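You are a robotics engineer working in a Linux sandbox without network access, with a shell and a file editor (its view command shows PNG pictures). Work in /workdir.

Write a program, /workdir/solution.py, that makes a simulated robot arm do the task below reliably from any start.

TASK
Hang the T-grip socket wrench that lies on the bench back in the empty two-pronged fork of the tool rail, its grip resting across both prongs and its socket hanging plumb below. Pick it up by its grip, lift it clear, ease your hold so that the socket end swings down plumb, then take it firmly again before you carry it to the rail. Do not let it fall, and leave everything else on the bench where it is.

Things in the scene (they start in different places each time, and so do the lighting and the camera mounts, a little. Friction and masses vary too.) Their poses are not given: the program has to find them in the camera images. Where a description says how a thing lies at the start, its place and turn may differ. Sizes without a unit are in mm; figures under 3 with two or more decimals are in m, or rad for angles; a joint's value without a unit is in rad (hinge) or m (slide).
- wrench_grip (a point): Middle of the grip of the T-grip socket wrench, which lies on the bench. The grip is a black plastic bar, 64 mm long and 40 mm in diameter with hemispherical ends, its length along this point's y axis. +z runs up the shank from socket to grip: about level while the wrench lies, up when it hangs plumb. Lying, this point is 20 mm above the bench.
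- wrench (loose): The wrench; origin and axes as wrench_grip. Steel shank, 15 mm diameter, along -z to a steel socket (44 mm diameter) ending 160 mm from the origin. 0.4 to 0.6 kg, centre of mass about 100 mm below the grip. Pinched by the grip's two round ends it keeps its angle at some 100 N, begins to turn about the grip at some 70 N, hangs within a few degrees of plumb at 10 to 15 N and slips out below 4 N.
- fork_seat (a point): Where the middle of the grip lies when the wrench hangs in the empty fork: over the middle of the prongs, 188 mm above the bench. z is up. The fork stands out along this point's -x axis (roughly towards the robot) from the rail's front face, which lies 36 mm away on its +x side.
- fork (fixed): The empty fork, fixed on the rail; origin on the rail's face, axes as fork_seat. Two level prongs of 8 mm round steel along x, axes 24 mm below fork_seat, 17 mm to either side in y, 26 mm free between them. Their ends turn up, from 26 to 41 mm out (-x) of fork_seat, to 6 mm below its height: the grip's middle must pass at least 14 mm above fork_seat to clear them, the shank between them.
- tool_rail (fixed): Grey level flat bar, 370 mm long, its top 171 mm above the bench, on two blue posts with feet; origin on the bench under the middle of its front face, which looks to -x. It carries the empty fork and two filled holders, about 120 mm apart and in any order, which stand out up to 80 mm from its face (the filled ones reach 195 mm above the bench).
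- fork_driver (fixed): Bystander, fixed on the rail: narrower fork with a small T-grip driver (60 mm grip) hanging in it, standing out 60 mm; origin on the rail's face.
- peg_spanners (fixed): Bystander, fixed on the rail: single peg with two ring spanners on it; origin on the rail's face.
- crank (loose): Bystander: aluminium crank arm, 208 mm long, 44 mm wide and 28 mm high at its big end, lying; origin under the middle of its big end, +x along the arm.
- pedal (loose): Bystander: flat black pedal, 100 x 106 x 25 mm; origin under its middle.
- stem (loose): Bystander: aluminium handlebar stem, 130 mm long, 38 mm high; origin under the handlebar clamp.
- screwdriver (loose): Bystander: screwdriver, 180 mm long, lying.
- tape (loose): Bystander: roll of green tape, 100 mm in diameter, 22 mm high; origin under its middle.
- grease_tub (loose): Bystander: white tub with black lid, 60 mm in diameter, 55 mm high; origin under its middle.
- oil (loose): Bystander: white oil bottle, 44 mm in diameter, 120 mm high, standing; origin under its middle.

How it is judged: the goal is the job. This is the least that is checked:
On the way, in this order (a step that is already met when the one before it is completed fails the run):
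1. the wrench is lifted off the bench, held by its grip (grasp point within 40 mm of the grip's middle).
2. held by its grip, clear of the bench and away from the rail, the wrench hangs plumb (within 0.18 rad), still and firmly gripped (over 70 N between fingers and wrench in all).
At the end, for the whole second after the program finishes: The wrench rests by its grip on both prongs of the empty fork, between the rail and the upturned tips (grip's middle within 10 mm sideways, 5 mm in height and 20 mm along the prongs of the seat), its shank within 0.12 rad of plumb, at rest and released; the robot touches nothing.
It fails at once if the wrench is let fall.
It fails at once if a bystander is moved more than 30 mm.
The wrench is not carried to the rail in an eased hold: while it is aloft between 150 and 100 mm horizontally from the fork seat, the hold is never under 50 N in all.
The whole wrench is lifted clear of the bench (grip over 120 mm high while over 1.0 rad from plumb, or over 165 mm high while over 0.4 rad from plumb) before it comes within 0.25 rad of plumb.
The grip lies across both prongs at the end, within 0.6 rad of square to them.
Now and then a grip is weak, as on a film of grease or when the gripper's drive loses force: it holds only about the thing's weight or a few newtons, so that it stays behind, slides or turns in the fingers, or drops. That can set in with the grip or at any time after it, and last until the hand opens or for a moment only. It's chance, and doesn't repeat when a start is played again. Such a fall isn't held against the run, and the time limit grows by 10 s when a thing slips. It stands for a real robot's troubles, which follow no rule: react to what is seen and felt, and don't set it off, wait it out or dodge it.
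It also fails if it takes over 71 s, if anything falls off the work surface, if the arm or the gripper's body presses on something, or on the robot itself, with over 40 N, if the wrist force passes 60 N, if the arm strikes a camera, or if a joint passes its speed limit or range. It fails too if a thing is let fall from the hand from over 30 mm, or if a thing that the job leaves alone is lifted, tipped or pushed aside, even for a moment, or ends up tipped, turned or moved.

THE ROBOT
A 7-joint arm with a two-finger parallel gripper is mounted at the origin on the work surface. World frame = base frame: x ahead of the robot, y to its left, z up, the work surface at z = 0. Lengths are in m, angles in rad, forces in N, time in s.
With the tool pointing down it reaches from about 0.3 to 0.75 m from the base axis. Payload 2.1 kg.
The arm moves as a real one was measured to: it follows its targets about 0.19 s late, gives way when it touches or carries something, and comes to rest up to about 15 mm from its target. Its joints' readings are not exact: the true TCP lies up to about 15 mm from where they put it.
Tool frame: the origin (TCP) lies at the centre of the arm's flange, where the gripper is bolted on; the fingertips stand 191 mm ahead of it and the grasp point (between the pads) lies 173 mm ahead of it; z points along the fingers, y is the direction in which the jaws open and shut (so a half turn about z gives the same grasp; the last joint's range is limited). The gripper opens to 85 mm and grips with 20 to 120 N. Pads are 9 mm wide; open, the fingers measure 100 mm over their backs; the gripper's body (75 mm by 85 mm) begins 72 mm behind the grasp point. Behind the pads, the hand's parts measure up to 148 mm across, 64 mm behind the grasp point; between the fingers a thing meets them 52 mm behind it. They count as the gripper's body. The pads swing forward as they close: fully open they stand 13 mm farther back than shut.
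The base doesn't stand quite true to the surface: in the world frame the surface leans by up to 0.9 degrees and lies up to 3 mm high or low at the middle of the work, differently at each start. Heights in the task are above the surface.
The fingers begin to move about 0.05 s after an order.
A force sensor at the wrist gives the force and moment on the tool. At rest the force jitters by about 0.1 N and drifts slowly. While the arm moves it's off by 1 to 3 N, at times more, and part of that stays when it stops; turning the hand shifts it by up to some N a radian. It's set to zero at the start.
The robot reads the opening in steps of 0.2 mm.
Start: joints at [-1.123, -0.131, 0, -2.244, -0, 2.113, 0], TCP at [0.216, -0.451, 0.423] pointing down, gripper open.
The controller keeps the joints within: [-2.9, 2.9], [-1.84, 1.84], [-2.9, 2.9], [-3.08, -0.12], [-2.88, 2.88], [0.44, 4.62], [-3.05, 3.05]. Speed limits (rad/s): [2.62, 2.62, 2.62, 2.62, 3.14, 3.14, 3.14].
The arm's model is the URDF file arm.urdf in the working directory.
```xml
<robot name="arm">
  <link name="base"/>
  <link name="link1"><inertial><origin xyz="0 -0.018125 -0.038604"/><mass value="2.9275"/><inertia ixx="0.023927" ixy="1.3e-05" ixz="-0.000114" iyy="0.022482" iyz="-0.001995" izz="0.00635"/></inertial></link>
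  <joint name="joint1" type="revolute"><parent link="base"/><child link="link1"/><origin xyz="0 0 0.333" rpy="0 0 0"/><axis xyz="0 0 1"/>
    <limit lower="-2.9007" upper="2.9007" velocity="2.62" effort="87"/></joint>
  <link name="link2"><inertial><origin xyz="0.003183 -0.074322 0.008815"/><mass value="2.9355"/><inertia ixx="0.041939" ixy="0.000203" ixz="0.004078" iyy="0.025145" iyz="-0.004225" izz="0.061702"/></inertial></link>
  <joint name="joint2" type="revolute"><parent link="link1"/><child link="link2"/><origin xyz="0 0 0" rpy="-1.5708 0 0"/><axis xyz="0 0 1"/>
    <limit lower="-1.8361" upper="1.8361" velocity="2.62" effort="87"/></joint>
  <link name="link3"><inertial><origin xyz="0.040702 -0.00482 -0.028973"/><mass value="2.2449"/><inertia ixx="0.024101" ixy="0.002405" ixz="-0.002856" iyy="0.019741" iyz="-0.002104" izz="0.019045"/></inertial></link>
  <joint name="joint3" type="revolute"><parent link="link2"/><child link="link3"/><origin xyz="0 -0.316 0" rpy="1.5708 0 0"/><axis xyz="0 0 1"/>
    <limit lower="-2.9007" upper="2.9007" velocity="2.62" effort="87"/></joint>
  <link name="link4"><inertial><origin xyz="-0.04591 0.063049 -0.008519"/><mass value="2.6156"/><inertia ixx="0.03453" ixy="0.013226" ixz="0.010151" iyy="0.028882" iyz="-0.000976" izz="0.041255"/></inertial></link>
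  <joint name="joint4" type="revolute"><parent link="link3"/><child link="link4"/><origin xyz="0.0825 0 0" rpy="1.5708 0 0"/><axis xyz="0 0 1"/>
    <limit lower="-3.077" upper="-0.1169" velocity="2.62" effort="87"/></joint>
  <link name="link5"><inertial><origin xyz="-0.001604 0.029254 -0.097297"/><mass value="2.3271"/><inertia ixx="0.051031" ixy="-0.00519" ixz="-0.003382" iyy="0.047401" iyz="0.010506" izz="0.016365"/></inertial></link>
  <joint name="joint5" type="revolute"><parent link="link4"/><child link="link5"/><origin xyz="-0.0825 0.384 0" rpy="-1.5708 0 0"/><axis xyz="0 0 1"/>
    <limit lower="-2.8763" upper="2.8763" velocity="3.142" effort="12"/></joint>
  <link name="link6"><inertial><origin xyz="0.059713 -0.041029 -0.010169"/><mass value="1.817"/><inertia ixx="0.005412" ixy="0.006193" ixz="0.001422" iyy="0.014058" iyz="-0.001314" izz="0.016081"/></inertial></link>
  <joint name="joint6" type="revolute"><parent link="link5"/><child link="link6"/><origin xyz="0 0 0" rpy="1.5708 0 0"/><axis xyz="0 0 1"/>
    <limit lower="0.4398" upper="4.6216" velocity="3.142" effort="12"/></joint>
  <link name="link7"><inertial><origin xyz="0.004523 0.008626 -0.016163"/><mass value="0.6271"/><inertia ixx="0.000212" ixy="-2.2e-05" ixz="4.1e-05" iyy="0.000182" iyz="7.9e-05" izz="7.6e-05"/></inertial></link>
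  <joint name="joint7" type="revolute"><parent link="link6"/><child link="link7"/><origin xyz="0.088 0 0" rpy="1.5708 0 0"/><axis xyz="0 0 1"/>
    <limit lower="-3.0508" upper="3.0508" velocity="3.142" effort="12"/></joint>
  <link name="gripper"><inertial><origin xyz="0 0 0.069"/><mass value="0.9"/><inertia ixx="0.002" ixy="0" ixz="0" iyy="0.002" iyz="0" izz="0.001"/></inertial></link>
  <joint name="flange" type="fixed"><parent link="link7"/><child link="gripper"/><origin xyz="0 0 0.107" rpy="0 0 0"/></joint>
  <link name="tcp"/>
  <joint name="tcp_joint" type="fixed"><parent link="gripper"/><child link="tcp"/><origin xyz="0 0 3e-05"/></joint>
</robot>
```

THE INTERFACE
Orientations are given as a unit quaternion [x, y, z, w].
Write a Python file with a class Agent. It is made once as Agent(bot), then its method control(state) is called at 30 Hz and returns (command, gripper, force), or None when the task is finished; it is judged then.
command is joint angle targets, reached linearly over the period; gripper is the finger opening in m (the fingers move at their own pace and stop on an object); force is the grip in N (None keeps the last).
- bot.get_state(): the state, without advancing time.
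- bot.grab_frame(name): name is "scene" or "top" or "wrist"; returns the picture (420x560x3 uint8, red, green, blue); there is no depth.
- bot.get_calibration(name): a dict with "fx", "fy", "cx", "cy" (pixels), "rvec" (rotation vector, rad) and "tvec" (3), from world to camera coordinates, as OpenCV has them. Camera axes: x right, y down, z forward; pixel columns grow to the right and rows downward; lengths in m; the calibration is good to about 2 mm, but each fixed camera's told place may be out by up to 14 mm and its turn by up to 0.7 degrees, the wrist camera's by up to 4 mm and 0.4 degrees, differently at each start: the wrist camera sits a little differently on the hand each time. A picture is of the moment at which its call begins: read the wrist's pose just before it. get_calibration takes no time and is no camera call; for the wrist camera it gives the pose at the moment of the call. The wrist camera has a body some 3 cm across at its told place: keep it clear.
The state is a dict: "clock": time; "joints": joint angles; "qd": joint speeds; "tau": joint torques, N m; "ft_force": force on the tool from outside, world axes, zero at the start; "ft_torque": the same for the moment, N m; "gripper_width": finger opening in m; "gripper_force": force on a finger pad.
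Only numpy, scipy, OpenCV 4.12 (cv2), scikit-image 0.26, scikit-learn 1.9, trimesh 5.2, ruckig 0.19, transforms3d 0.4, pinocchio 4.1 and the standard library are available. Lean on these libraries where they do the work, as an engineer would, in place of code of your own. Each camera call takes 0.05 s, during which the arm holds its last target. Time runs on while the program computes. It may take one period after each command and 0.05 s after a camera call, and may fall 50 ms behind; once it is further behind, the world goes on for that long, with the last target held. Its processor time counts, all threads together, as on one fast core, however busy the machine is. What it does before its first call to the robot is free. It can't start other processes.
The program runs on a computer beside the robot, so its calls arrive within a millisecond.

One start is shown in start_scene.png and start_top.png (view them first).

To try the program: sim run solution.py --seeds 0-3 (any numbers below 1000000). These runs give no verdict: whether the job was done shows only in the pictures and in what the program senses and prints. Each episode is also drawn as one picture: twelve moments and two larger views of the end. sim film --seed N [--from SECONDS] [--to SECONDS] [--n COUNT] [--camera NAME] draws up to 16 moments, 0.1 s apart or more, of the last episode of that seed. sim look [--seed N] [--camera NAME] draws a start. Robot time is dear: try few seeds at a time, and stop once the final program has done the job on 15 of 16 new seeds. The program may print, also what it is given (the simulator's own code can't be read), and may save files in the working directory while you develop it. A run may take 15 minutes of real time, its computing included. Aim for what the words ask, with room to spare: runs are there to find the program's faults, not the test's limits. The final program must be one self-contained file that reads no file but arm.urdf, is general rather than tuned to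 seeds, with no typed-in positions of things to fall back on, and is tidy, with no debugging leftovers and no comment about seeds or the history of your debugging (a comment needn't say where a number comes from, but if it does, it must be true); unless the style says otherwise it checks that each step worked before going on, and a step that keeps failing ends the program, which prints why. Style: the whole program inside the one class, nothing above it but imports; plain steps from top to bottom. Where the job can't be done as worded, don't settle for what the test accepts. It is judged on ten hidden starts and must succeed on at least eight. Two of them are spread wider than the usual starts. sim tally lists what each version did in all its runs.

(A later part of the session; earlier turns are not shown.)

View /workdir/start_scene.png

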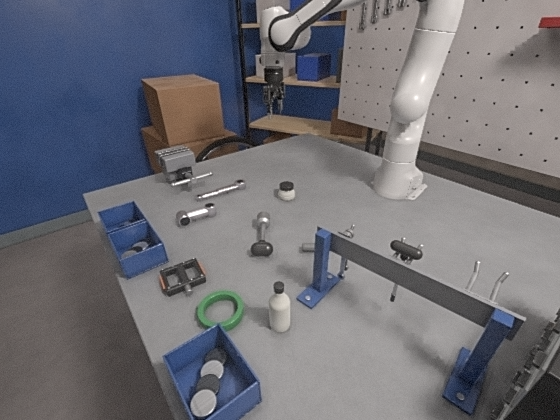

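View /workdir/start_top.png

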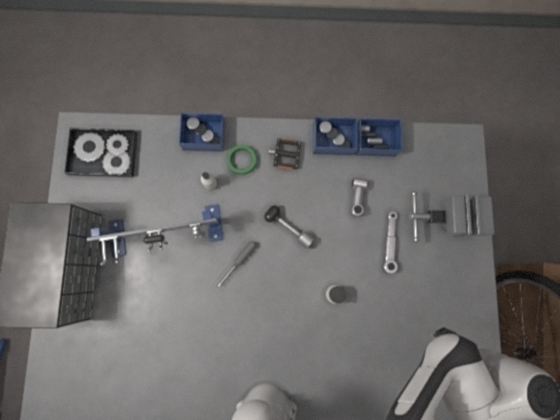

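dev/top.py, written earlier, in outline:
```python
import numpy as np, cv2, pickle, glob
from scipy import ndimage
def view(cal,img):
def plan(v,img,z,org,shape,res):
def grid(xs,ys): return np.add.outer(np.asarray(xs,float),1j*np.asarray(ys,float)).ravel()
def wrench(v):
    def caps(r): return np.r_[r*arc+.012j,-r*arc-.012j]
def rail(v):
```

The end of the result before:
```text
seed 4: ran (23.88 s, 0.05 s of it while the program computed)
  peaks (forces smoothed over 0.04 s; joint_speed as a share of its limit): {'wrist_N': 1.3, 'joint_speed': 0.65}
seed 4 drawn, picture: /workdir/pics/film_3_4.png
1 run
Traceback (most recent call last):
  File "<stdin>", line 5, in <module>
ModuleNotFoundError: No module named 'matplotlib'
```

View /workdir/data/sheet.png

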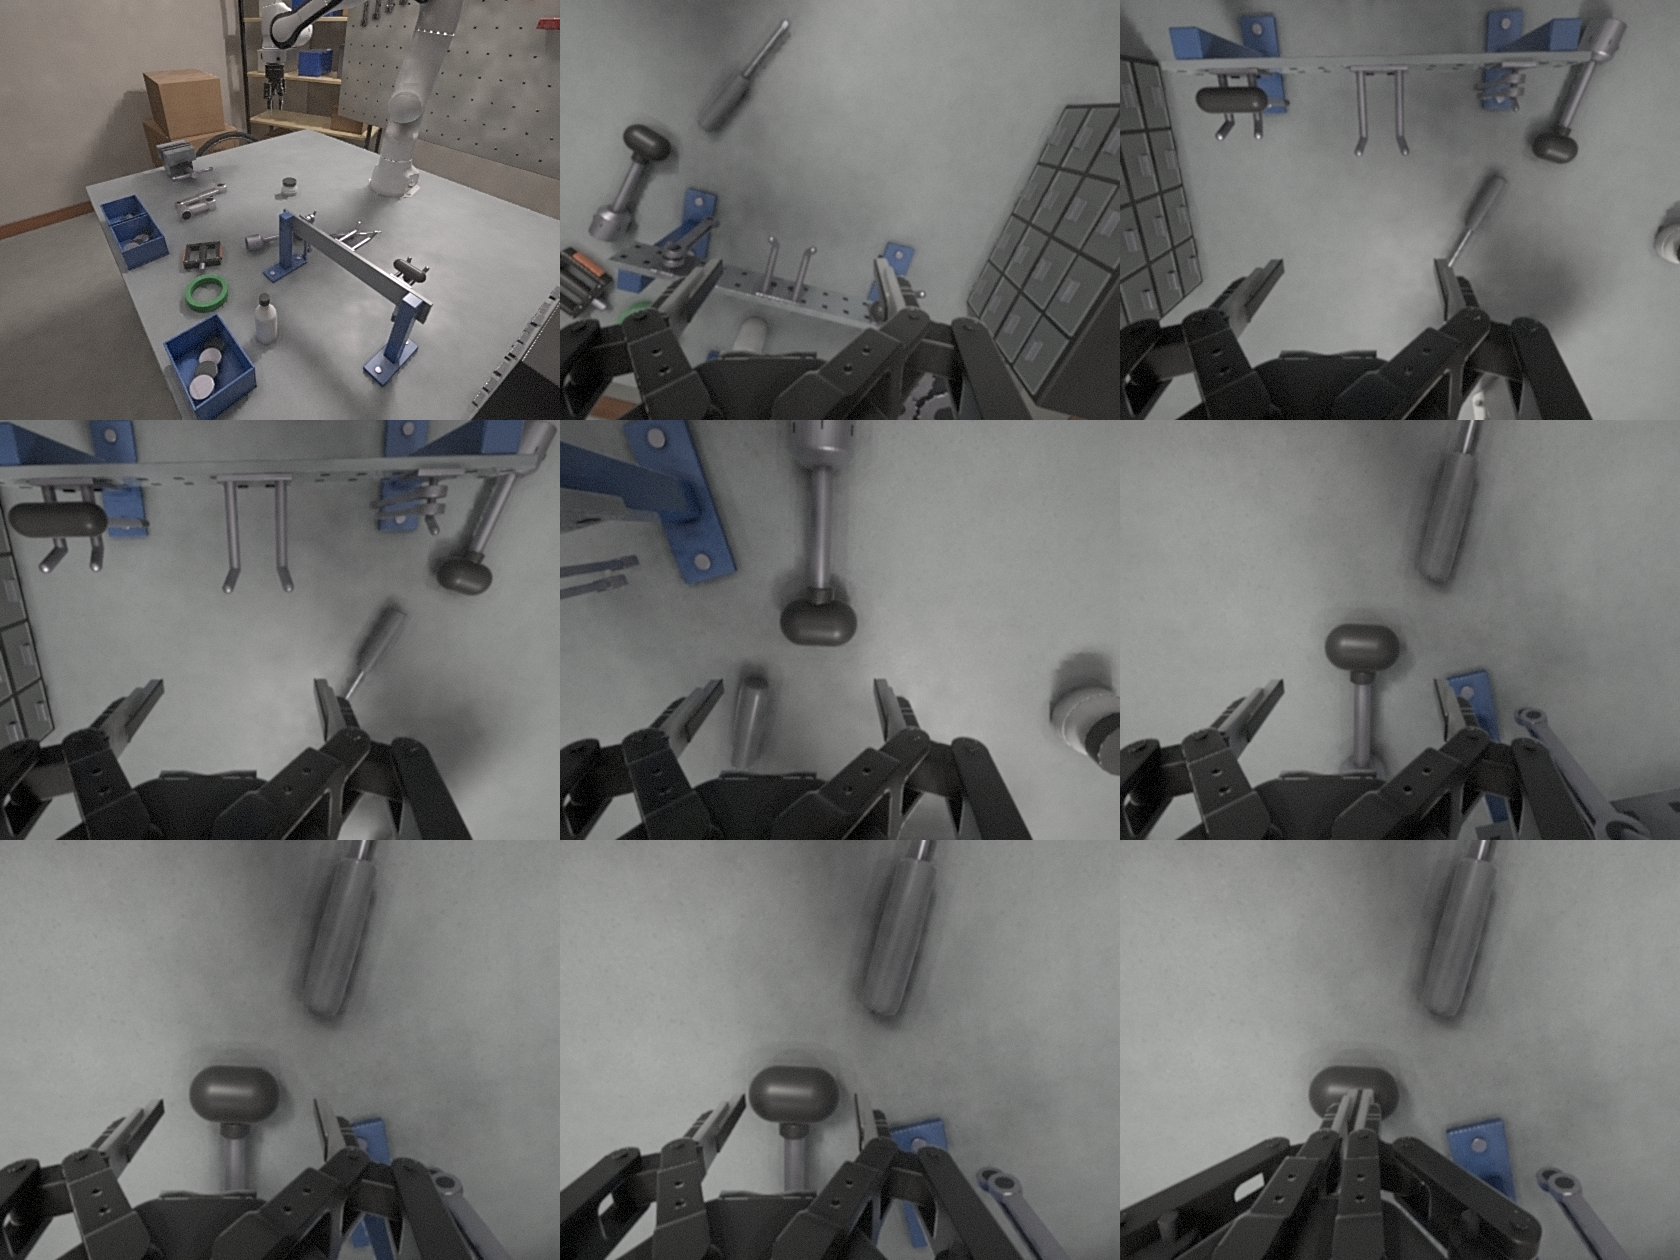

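```bash
cd /workdir; cp data/p1.pkl data/p1_s4.pkl; python - <<'E'
import pickle,cv2,numpy as np,sys
sys.path.insert(0,'dev'); from top import *
np.set_printoptions(precision=4,suppress=True,linewidth=200)
log,sh=pickle.load(open('data/p1.pkl','rb'))
for l in log[::6]:
    e=l['fk']-l['p']; e[3]=(e[3]+np.pi)%(2*np.pi)-np.pi
    print('%.2f'%l['clock'],(e*1000).round(1),((l['joints']-l['cmd'])*1000).round(1),l['ft_force'].round(1),l['ft_torque'].round(2),l['gripper_width'],round(l['gripper_force'],1))
a=[cv2.resize(sh[3][3][:210,:,::-1],None,fx=3,fy=3,interpolation=cv2.INTER_CUBIC),cv2.resize(sh[4][3][:210,:,::-1],None,fx=3,fy=3,interpolation=cv2.INTER_CUBIC)]
cv2.imwrite('data/sheet.png',np.vstack(a))
E
```

View /workdir/data/sheet.png

```text
0.00 [0. 0. 0. 0.] [0. 0. 0. 0. 0. 0. 0.] [0. 0. 0.] [ 0.01 -0.01  0.01] 0.08541 0.0
0.35 [-1.1 -3.2 -0.3 -6.4] [-4.8  7.1 -0.   6.9  0.   0.8  1.7] [-0.1  0.1  0.1] [ 0.01 -0.01  0.01] 0.08502 0.0
0.55 [ -6.6 -22.2  -2.3 -42.9] [-33.2  52.2   1.   50.5   0.    2.2  10.7] [-0.5 -0.2 -0.1] [-0.03  0.03  0.01] 0.08502 0.0
0.75 [ -12.3  -55.5   -8.8 -104. ] [-82.1 140.5   1.7 123.5   0.   11.8  23.6] [-0.7 -0.7 -0.2] [-0.1   0.03  0.  ] 0.08502 0.0
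0.95 [ -15.9  -88.8  -14.3 -163.5] [-150.2  221.     3.9  173.8    0.    36.1   17. ] [ 0.2 -1.6 -1.2] [-0.13  0.02 -0.  ] 0.08502 0.0
1.15 [ -17.7 -112.5  -14.8 -206. ] [-240.5  248.     8.7  172.     0.    57.1  -26.3] [ 0.4 -1.2  0.7] [-0.13 -0.02  0.  ] 0.08502 0.0
1.35 [ -19.7 -123.4  -12.9 -217.5] [-330.9  180.1   15.5  105.     0.    54.3  -99.7] [ 1.8 -1.7 -0.5] [-0.1  -0.05  0.01] 0.08502 0.0
1.55 [ -22.4 -120.2  -10.9 -221.8] [-354.2   24.1   22.    -9.     0.    24.7 -114.1] [ 1.8 -1.8 -0.6] [-0.01 -0.06  0.02] 0.08502 0.0
1.75 [ -30.3 -106.6  -11.3 -205.4] [-288.  -133.1   22.5 -133.3    0.    10.7  -64. ] [ 3.4 -1.6 -0.8] [ 0.08 -0.04  0.03] 0.08502 0.0
1.95 [ -41.   -89.5   -7.6 -169.4] [-194.5 -222.7   22.4 -214.5    0.    13.2   -5.8] [ 1.9 -0.6  1.1] [0.07 0.03 0.04] 0.08502 0.0
2.15 [ -37.5  -68.3   -2.  -123.6] [-120.3 -211.2   20.4 -213.8    0.    27.3   22.2] [2.5 0.6 0.6] [ 0.05 -0.01  0.04] 0.08502 0.0
2.35 [-24.3 -40.2  -2.4 -87.1] [ -66.8 -139.8   19.4 -158.1    0.    40.7   39. ] [ 4.4 -0.3 -0.1] [ 0.06 -0.04  0.04] 0.08502 0.0
2.55 [-10.4 -13.5  -5.1 -45.7] [-31.4 -61.8  19.2 -85.9   0.   44.5  33.2] [ 3.7 -0.3 -0.2] [ 0.07 -0.06  0.05] 0.08502 0.0
2.75 [ -2.4  -1.3  -5.8 -22.2] [-17.2 -17.5  17.6 -38.1   0.   35.7  22.4] [ 3.8 -0.4  0.2] [ 0.03 -0.05  0.04] 0.08502 0.0
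2.95 [  0.2  -0.9  -4.7 -18.3] [-16.6  -9.6  15.1 -26.    0.   29.9  16.7] [ 3.8 -0.7  0. ] [-0.02 -0.04  0.04] 0.08502 0.0
3.15 [  0.5  -1.2  -4.  -17.7] [-20.6 -11.9  17.6 -30.    0.   34.8  19. ] [ 3.7 -0.9  0.1] [-0.03 -0.03  0.04] 0.08502 0.0
3.35 [ -0.3  -1.4  -3.3 -13.8] [-25.4 -16.5  22.  -38.5   0.   41.3  22.1] [ 3.9 -0.5  0.2] [-0.01 -0.03  0.04] 0.08502 0.0
3.55 [-0.9 -1.  -1.  -6.9] [-23.3 -19.6  20.4 -38.2   0.   37.4  20.5] [ 3.8 -0.9 -0. ] [-0.   -0.04  0.05] 0.08502 0.0
3.75 [-0.6 -0.4  0.4 -2. ] [-20.  -18.9  17.7 -33.9   0.   32.4  18. ] [ 3.9 -0.8  0.3] [-0.   -0.05  0.03] 0.08502 0.0
3.95 [-0.   0.   0.3  0.3] [-18.  -15.8  15.9 -29.7   0.   29.6  16.1] [ 3.7 -0.8 -0.1] [ 0.   -0.06  0.05] 0.08502 0.0
4.20 [ 0.4  0.3 -0.2 -1.6] [-17.5 -12.8  15.3 -27.3   0.   28.7  17.8] [ 3.8 -0.8  0. ] [-0.   -0.06  0.03] 0.08502 0.0
4.40 [  0.4   0.3  -0.2 -52.7] [-17.4 -12.6  15.3 -27.    0.   28.5  68.9] [ 3.7 -0.9  0.2] [-0.01 -0.05  0.04] 0.08502 0.0
4.60 [   0.4    0.4   -0.2 -171.6] [-17.2 -12.6  15.2 -26.9   0.   28.5 188. ] [ 3.8 -0.8 -0.3] [ 0.01 -0.06  0.04] 0.08502 0.0
4.80 [   0.4    0.4   -0.1 -317.9] [-17.1 -12.6  15.1 -26.8   0.   28.5 334.3] [ 4.5 -1.   0.5] [-0.01 -0.06  0.05] 0.08502 0.0
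5.00 [   0.5    0.3   -0.1 -447.8] [-16.9 -12.6  14.8 -26.7   0.   28.5 464.1] [4.9 0.3 0.1] [ 0.   -0.07  0.06] 0.08502 0.0
5.20 [   0.6    0.2   -0.1 -534.2] [-16.8 -12.6  14.4 -26.6   0.   28.5 550.1] [ 5.3  0.9 -0.6] [ 0.   -0.09  0.06] 0.08502 0.0
5.40 [   0.7    0.1   -0.1 -598.8] [-16.8 -12.6  14.  -26.6   0.   28.4 614.4] [ 5.2  2.2 -0.3] [ 0.02 -0.1   0.06] 0.08502 0.0
5.60 [   0.5   -0.    -0.1 -602.4] [-16.8 -12.6  14.  -26.6   0.   27.8 618. ] [5.4 3.8 0.1] [ 0.04 -0.09  0.06] 0.08502 0.0
5.80 [   0.2   -0.2   -0.3 -496.9] [-16.8 -12.4  14.  -26.6   0.   26.6 512.5] [4.5 4.1 0.6] [ 0.05 -0.1   0.04] 0.08502 0.0
6.00 [  -0.    -0.5   -0.5 -272.4] [-16.8 -12.2  13.9 -26.7   0.   25.3 287.8] [ 3.   4.1 -0.2] [ 0.06 -0.08  0.05] 0.08502 0.0
6.20 [  -0.2   -0.8   -0.7 -102. ] [-16.8 -12.1  13.5 -26.6   0.   24.3 117. ] [2.6 5.1 0.3] [ 0.07 -0.09  0.04] 0.08502 0.0
6.40 [ -0.3  -0.8  -0.8 -21. ] [-16.8 -12.   13.5 -26.6   0.   23.8  36.1] [2.3 4.3 0.3] [ 0.06 -0.08  0.02] 0.08502 0.0
6.60 [-0.5 -0.6 -0.8 -3. ] [-16.3 -12.   13.5 -26.6   0.   23.6  18.6] [2.2 4.8 0.2] [ 0.07 -0.08  0.02] 0.08502 0.0
6.80 [-0.5 -0.5 -0.8  0.1] [-15.6 -11.2  12.9 -25.9   0.   22.2  15.6] [2.2 4.7 0.2] [ 0.08 -0.08  0.02] 0.08502 0.0
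7.00 [-0.5 -0.5 -0.8  0.6] [-14.7  -9.7  11.8 -24.4   0.   19.3  14.6] [ 2.2  4.4 -0.1] [ 0.07 -0.09  0.02] 0.08502 0.0
7.20 [-0.4 -0.5 -0.6  0.6] [-13.7  -8.1  10.6 -22.4   0.   16.4  14.1] [2.3 4.5 0.2] [ 0.08 -0.08  0.03] 0.08502 0.0
7.40 [-0.3 -0.4 -0.4  0.6] [-12.7  -6.6   9.4 -20.2   0.   13.5  13.6] [2.4 4.6 0.2] [ 0.07 -0.09  0.03] 0.08502 0.0
7.60 [-0.2 -0.4 -0.3  0.6] [-11.7  -5.1   8.3 -18.2   0.   10.6  13.1] [2.4 4.6 0. ] [ 0.06 -0.08  0.03] 0.08502 0.0
7.85 [-0.2 -0.4  0.3  0.6] [-11.3  -4.6   7.7 -15.9   0.    7.7  12.9] [2.3 4.6 0.1] [ 0.06 -0.09  0.03] 0.08502 0.0
8.05 [-0.2 -0.4 11.1  0.6] [-11.3  -9.7   7.7   6.1   0.  -19.5  12.9] [ 2.4  4.6 -0. ] [ 0.06 -0.09  0.03] 0.08502 0.0
8.25 [-0.2 -0.3 31.   0.6] [-11.3 -18.1   7.7  49.3   0.  -76.4  12.9] [2.3 4.7 1.2] [ 0.07 -0.07  0.02] 0.08502 0.0
8.45 [ 1.4  0.6 34.7  0.6] [-11.3 -18.3   7.7  60.2   0.  -90.4  12.9] [1.5 4.7 0.6] [ 0.09 -0.09  0.02] 0.08502 0.0
8.65 [ 1.8  0.8 18.4  0.6] [-11.3  -3.8   7.7  36.4   0.  -57.3  12.9] [ 2.4  4.5 -0.6] [ 0.07 -0.09  0.02] 0.08502 0.0
8.85 [1.6 0.7 4.2 0.5] [-11.3  10.4   7.7  16.3   0.  -27.1  12.9] [ 2.   4.8 -0.6] [ 0.07 -0.1   0.02] 0.08502 0.0
9.05 [1.8 0.8 3.1 0.5] [-11.3  11.4   7.7  14.2   0.  -23.   12.9] [1.9 4.8 0.3] [ 0.09 -0.1   0.02] 0.08502 0.0
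9.25 [1.9 0.9 3.1 0.5] [-10.8  16.    7.1  22.8   0.  -31.6  12.6] [2.2 4.6 0.3] [ 0.08 -0.1   0.03] 0.08502 0.0
9.45 [2.9 1.5 3.  0.6] [ -9.8  25.1   5.9  38.4   0.  -42.7  12.1] [2.3 4.6 0.4] [ 0.08 -0.1   0.02] 0.08502 0.0
9.65 [3.6 1.9 0.4 0.6] [ -8.8  34.2   4.8  44.3   0.1 -39.2  11.6] [2.3 4.4 0.3] [ 0.07 -0.09  0.03] 0.08502 0.0
9.85 [ 3.2  1.7 -2.5  0.6] [ -7.8  42.2   3.6  44.3   0.1 -31.6  11.2] [2.2 4.3 0. ] [ 0.08 -0.09  0.02] 0.08502 0.0
10.05 [ 2.   0.9 -2.6  0.6] [ -6.9  42.8   2.4  41.1   0.1 -27.2  10.7] [1.7 4.6 0. ] [ 0.07 -0.07  0.03] 0.08502 0.0
10.30 [ 0.2  0.6 -0.3  1.2] [ -5.3  34.8   1.8  35.6   0.1 -26.5  10.9] [2.  4.6 0. ] [ 0.06 -0.07  0.04] 0.08502 0.0
10.50 [-2.  13.2 -0.7 13.5] [ 17.7  47.1   1.8  48.8   0.1 -26.4  21.7] [ 1.9  4.4 -0. ] [ 0.06 -0.07  0.03] 0.08502 0.0
10.70 [-5.5 42.3 -3.9 37.3] [ 72.1  80.2   1.6  78.2   0.1 -24.2  52. ] [ 2.   5.5 -0.1] [ 0.17 -0.06  0.02] 0.08502 0.0
10.90 [-4.4 64.1 -6.9 55.1] [116.6 101.7   0.5  92.2   0.1 -17.2  77.6] [ 1.4  5.5 -0.2] [ 0.15 -0.06  0.03] 0.08502 0.0
11.10 [-0.7 67.2 -7.7 58.7] [131.4  91.9  -3.7  76.2   0.1  -6.4  84.7] [ 2.2  5.6 -0.1] [ 0.09 -0.08  0.03] 0.08502 0.0
11.30 [ 1.8 52.9 -6.4 47.1] [109.4  62.7  -7.   45.7   0.1   3.4  71.1] [2.4 4.2 0. ] [ 0.02 -0.08  0.03] 0.08502 0.0
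11.50 [ 3.2 28.3 -4.3 25.4] [60.9 39.5 -7.7 25.1  0.1  8.8 43.5] [ 3.7  3.8 -0.3] [-0.03 -0.06  0.04] 0.08502 0.0
11.70 [ 4.2  6.9 -2.6  5.4] [16.6 31.8 -7.7 20.6  0.1  8.8 19.3] [ 2.7  4.  -0.3] [-0.04 -0.05  0.03] 0.08502 0.0
11.90 [4.4 2.2 0.5 0.3] [ 6.9 28.7 -7.6 25.5  0.1  0.9 14.7] [2.7 4.6 0.1] [ 0.05 -0.05  0.04] 0.08502 0.0
12.10 [ 2.9  2.2 14.1  0.4] [  6.9  13.8  -7.5  47.3   0.1 -39.6  14.7] [2.9 4.5 0.5] [ 0.05 -0.08  0.04] 0.08502 0.0
12.30 [-2.5  1.9 33.9  0.5] [   6.9  -19.7   -7.5   68.6    0.1 -104.4   14.7] [2.3 4.4 0.5] [ 0.04 -0.05  0.04] 0.08502 0.0
12.50 [-4.9  1.8 46.5  0.4] [   6.9  -55.5   -7.5   65.8    0.1 -133.8   14.7] [2.3 4.1 0.9] [ 0.05 -0.06  0.03] 0.08502 0.0
12.70 [-6.   1.6 44.4  0.3] [   6.9  -67.7   -7.5   47.3    0.1 -127.5   14.7] [2.7 5.  0.2] [ 0.04 -0.06  0.04] 0.08502 0.0
12.90 [-6.8  1.5 31.6  0.3] [  6.9 -52.7  -7.5  26.8   0.1 -94.5  14.7] [2.8 4.3 0.2] [ 0.05 -0.06  0.03] 0.08502 0.0
13.10 [-6.9  1.4 14.8  0.2] [  6.9 -19.9  -7.5  14.1   0.1 -52.2  14.7] [ 2.7  4.9 -0.5] [ 0.05 -0.08  0.03] 0.08502 0.0
13.30 [-6.3  1.4  4.6  0.2] [  6.9   4.2  -7.5  11.6   0.1 -27.6  14.7] [2.8 4.8 0. ] [ 0.05 -0.09  0.03] 0.08502 0.0
13.50 [-5.9  1.4  3.7  0.2] [  6.9   6.8  -7.5  11.6   0.1 -24.3  14.7] [2.7 4.6 0.1] [ 0.05 -0.08  0.04] 0.08502 0.0
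13.70 [-5.8  1.4  3.8  0.2] [ 10.6   0.4 -10.3   6.    0.1 -23.3  15.5] [2.6 4.7 0.1] [ 0.05 -0.06  0.03] 0.08502 0.0
13.90 [-5.8  1.4  3.7  0.3] [ 17.9 -12.2 -15.9  -5.1   0.1 -21.7  17.1] [2.8 4.7 0.2] [ 0.06 -0.09  0.04] 0.08502 0.0
14.10 [-5.9  1.5  2.7  0.5] [ 23.2 -21.9 -19.1 -16.3   0.1 -18.   18.7] [2.7 4.8 0.2] [ 0.06 -0.08  0.05] 0.08502 0.0
14.30 [-5.5  0.8  0.5 -0.4] [ 21.7 -24.9 -17.6 -25.    0.1 -12.3  19.6] [ 2.5  4.7 -0.2] [ 0.06 -0.06  0.04] 0.08502 0.0
14.50 [-2.8  0.1 -0.5 -0.7] [ 18.4 -21.1 -15.6 -24.    0.1  -8.7  18.9] [2.6 4.4 0.5] [ 0.06 -0.09  0.04] 0.08502 0.0
14.75 [ 0.6 -0.1 -0.8  2.3] [ 16.  -13.3 -14.  -16.2   0.1  -6.9  15.3] [2.8 4.5 0.1] [ 0.06 -0.08  0.04] 0.08502 0.0
14.95 [ 1.5 -0.1 -1.  63.7] [ 15.6 -10.6 -13.8 -13.5   0.1  -6.9 -46.3] [2.6 4.6 0.1] [ 0.06 -0.07  0.03] 0.08502 0.0
15.15 [  1.6  -1.6  -1.1 215.8] [  12.5  -10.4  -13.8  -13.3    0.1   -6.9 -201.5] [ 2.8  4.6 -0.3] [ 0.05 -0.06  0.05] 0.08502 0.0
15.35 [  1.7  -2.1  -1.1 382. ] [  11.5  -10.4  -13.8  -13.2    0.1   -6.9 -368.7] [ 3.6  3.8 -0.1] [ 0.05 -0.08  0.05] 0.08502 0.0
15.55 [  1.8  -2.1  -1.  526.4] [  11.5  -10.4  -13.7  -13.     0.1   -6.9 -513.1] [ 4.   3.8 -0.1] [ 0.04 -0.08  0.06] 0.08502 0.0
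15.75 [  2.   -1.9  -0.8 647.7] [  11.5  -10.4  -13.3  -12.6    0.1   -6.9 -633.9] [ 4.2  3.1 -0. ] [ 0.02 -0.08  0.05] 0.08502 0.0
15.95 [  2.2  -1.8  -0.6 765. ] [  11.5  -10.4  -13.1  -12.1    0.1   -6.9 -751.1] [ 5.4  1.8 -0.8] [ 0.01 -0.07  0.06] 0.08502 0.0
16.15 [  2.5  -1.8  -0.5 815. ] [  11.5  -10.4  -13.1  -11.7    0.1   -6.9 -801. ] [5.1 0.9 0.3] [-0.01 -0.07  0.06] 0.08502 0.0
16.35 [  2.6  -1.8  -0.3 744.4] [  11.5  -10.4  -13.1  -11.4    0.1   -6.9 -730.4] [ 4.4 -0.  -0.5] [-0.01 -0.05  0.05] 0.08502 0.0
16.55 [  2.7  -1.8  -0.3 528. ] [  11.5  -10.4  -13.1  -11.2    0.1   -6.9 -514.1] [ 3.8 -2.1  0.2] [-0.   -0.05  0.04] 0.08502 0.0
16.75 [  2.7  -1.6  -0.3 207.8] [  11.5  -10.4  -12.8  -11.2    0.1   -6.9 -193.6] [ 2.9 -1.4 -0.1] [-0.01 -0.03  0.02] 0.08502 0.0
16.95 [ 2.7 -1.4 -0.3 65.5] [ 11.5 -10.4 -12.4 -11.2   0.1  -6.9 -50.9] [ 2.3 -1.   0.3] [-0.01 -0.01  0.03] 0.08502 0.0
17.15 [ 2.7 -1.4 -0.3 36.7] [ 11.5 -10.4 -12.4 -11.2   0.1  -6.9 -22.1] [ 2.3 -1.2  0.1] [-0.01 -0.02  0.02] 0.08502 0.0
17.35 [ 2.7 -1.4 -0.3 31.7] [ 10.2  -9.4 -11.9 -10.6   0.1  -5.1 -25.6] [ 2.2 -1.1  0.2] [-0.02 -0.03  0.02] 0.08502 0.0
17.55 [ 2.7 -1.4 -0.3 23.6] [  7.8  -7.4 -11.   -9.3   0.1  -1.5 -32.4] [ 2.5 -1.1 -0.1] [-0.01 -0.02  0.02] 0.08502 0.0
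17.75 [ 2.7 -1.4 -0.3 10.9] [  5.3  -5.4 -10.1  -8.    0.1   2.1 -29.1] [ 2.4 -1.3  0.2] [-0.01 -0.03  0.03] 0.08502 0.0
17.95 [ 2.7 -1.3 -0.3  2.1] [  2.8  -3.4  -9.   -6.7   0.1   5.7 -24.2] [ 2.3 -1.2  0.2] [-0.01 -0.03  0.02] 0.08502 0.0
18.15 [ 2.7 -1.  -0.3 -1.7] [  0.3  -1.5  -7.2  -5.5   0.1   9.3 -20.8] [ 2.4 -1.2  0.2] [-0.02 -0.03  0.03] 0.08502 0.0
18.40 [ 2.7 -0.7  0.1 -2.4] [ -0.9  -1.3  -5.9  -4.6   0.1  10.  -19.5] [ 2.3 -1.3  0.1] [-0.01 -0.04  0.03] 0.08502 0.0
18.60 [ 2.6 -0.7  7.  -2.4] [ -0.9 -16.1  -5.8  -0.9   0.1  -8.7 -19.5] [ 2.3 -1.2  0.1] [-0.01 -0.03  0.03] 0.08502 0.0
18.80 [ 1.1 -0.8 18.7 -2.4] [ -0.9 -42.5  -5.8   5.9   0.1 -49.1 -19.5] [ 2.1 -1.4  0.2] [-0.01 -0.02  0.03] 0.08502 0.0
19.00 [ 1.  -0.7 22.2 -2.4] [ -0.9 -50.   -5.8  10.1   0.1 -66.3 -19.5] [ 2.3 -1.1  0.8] [-0.02 -0.03  0.04] 0.08502 0.0
19.20 [ 1.1 -0.7 12.4 -2.4] [ -0.9 -27.   -5.8   8.6   0.1 -44.8 -19.5] [ 2.3 -1.6 -0.1] [-0.01 -0.05  0.02] 0.08502 0.0
19.40 [ 0.8 -0.7  1.9 -2.5] [ -0.9  -1.3  -5.8   8.5   0.1 -22.5 -19.5] [ 2.1 -1.2 -0.1] [-0.01 -0.05  0.03] 0.08502 0.0
19.60 [ 0.9 -0.7  0.2 -2.5] [ -0.9   3.   -5.8   8.5   0.1 -18.5 -19.4] [ 2.2 -1.1  0.2] [-0.01 -0.05  0.03] 0.08502 0.0
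19.80 [ 1.  -0.7  0.2 -2.5] [ -2.1   4.8  -5.   12.3   0.1 -23.3 -19.3] [ 2.3 -1.   0.2] [-0.01 -0.04  0.02] 0.08502 0.0
20.00 [ 1.8 -0.6  0.5 -2.5] [ -4.6   8.5  -3.3  20.    0.1 -30.1 -18.9] [ 2.3 -1.1  0.1] [-0.02 -0.05  0.02] 0.08502 0.0
20.20 [ 2.8 -0.6  0.5 -2.4] [ -7.1  12.1  -1.6  25.8   0.1 -30.7 -18.6] [ 2.4 -1.2  0.4] [-0.02 -0.05  0.02] 0.08502 0.0
20.40 [ 2.1 -0.6 -0.7 -2.3] [ -9.5  15.8   0.1  26.2   0.2 -26.5 -18.3] [ 2.4 -1.2  0.2] [-0.01 -0.05  0.03] 0.08502 0.0
20.60 [ 1.1 -0.2 -1.7 -1.5] [-11.   19.4   1.8  25.3   0.2 -22.1 -18. ] [ 2.3 -1.2  0.1] [-0.   -0.04  0.02] 0.08502 0.0
20.85 [ 0.7  0.4 -2.1 -0.1] [-10.5  21.2   2.6  24.8   0.2 -19.9 -17.8] [ 2.2 -1.3  0.1] [-0.   -0.04  0.02] 0.083655 0.0
21.05 [ 0.7  0.6 -2.1  0.2] [-10.2  21.2   2.6  24.8   0.2 -19.8 -17.8] [ 2.3 -1.3  0.3] [-0.01 -0.03  0.03] 0.06396 0.0
21.25 [ 0.8  0.6 -2.1  0.2] [-10.2  21.2   2.6  24.8   0.2 -19.8 -17.8] [ 2.2 -1.2  0.3] [-0.01 -0.04  0.02] 0.06396 0.0
21.45 [ 0.8  0.6 -2.1  0.2] [-10.2  21.2   2.6  24.8   0.2 -19.8 -17.8] [ 2.2 -1.4  0.2] [-0.   -0.03  0.02] 0.06396 0.0
21.70 [ 0.8  0.6 -2.1  0.2] [-10.2  21.2   2.6  24.8   0.2 -19.8 -17.8] [ 2.  -1.2  0.1] [-0.01 -0.04  0.02] 0.048165 0.0
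21.90 [ 0.8  0.6 -2.1  0.2] [-10.2  21.2   2.6  24.8   0.2 -19.7 -17.8] [ 2.4 -1.2  0.2] [-0.02 -0.03  0.03] 0.018135 0.0
22.10 [ 0.8  0.6 -2.1  0.2] [-10.2  21.2   2.6  24.8   0.2 -19.8 -17.8] [ 2.2 -1.2  0.4] [-0.   -0.03  0.02] 0.0 0.0
22.30 [ 0.8  0.6 -2.1  0.2] [-10.2  21.2   2.6  24.8   0.2 -19.8 -17.8] [ 2.1 -1.1  0.2] [-0.01 -0.03  0.02] 0.0 0.0
22.50 [ 0.8  0.6 -2.1  0.2] [-10.2  21.2   2.6  24.8   0.2 -19.7 -17.8] [ 2.3 -1.1  0.3] [-0.02 -0.02  0.02] 0.0 0.0
```

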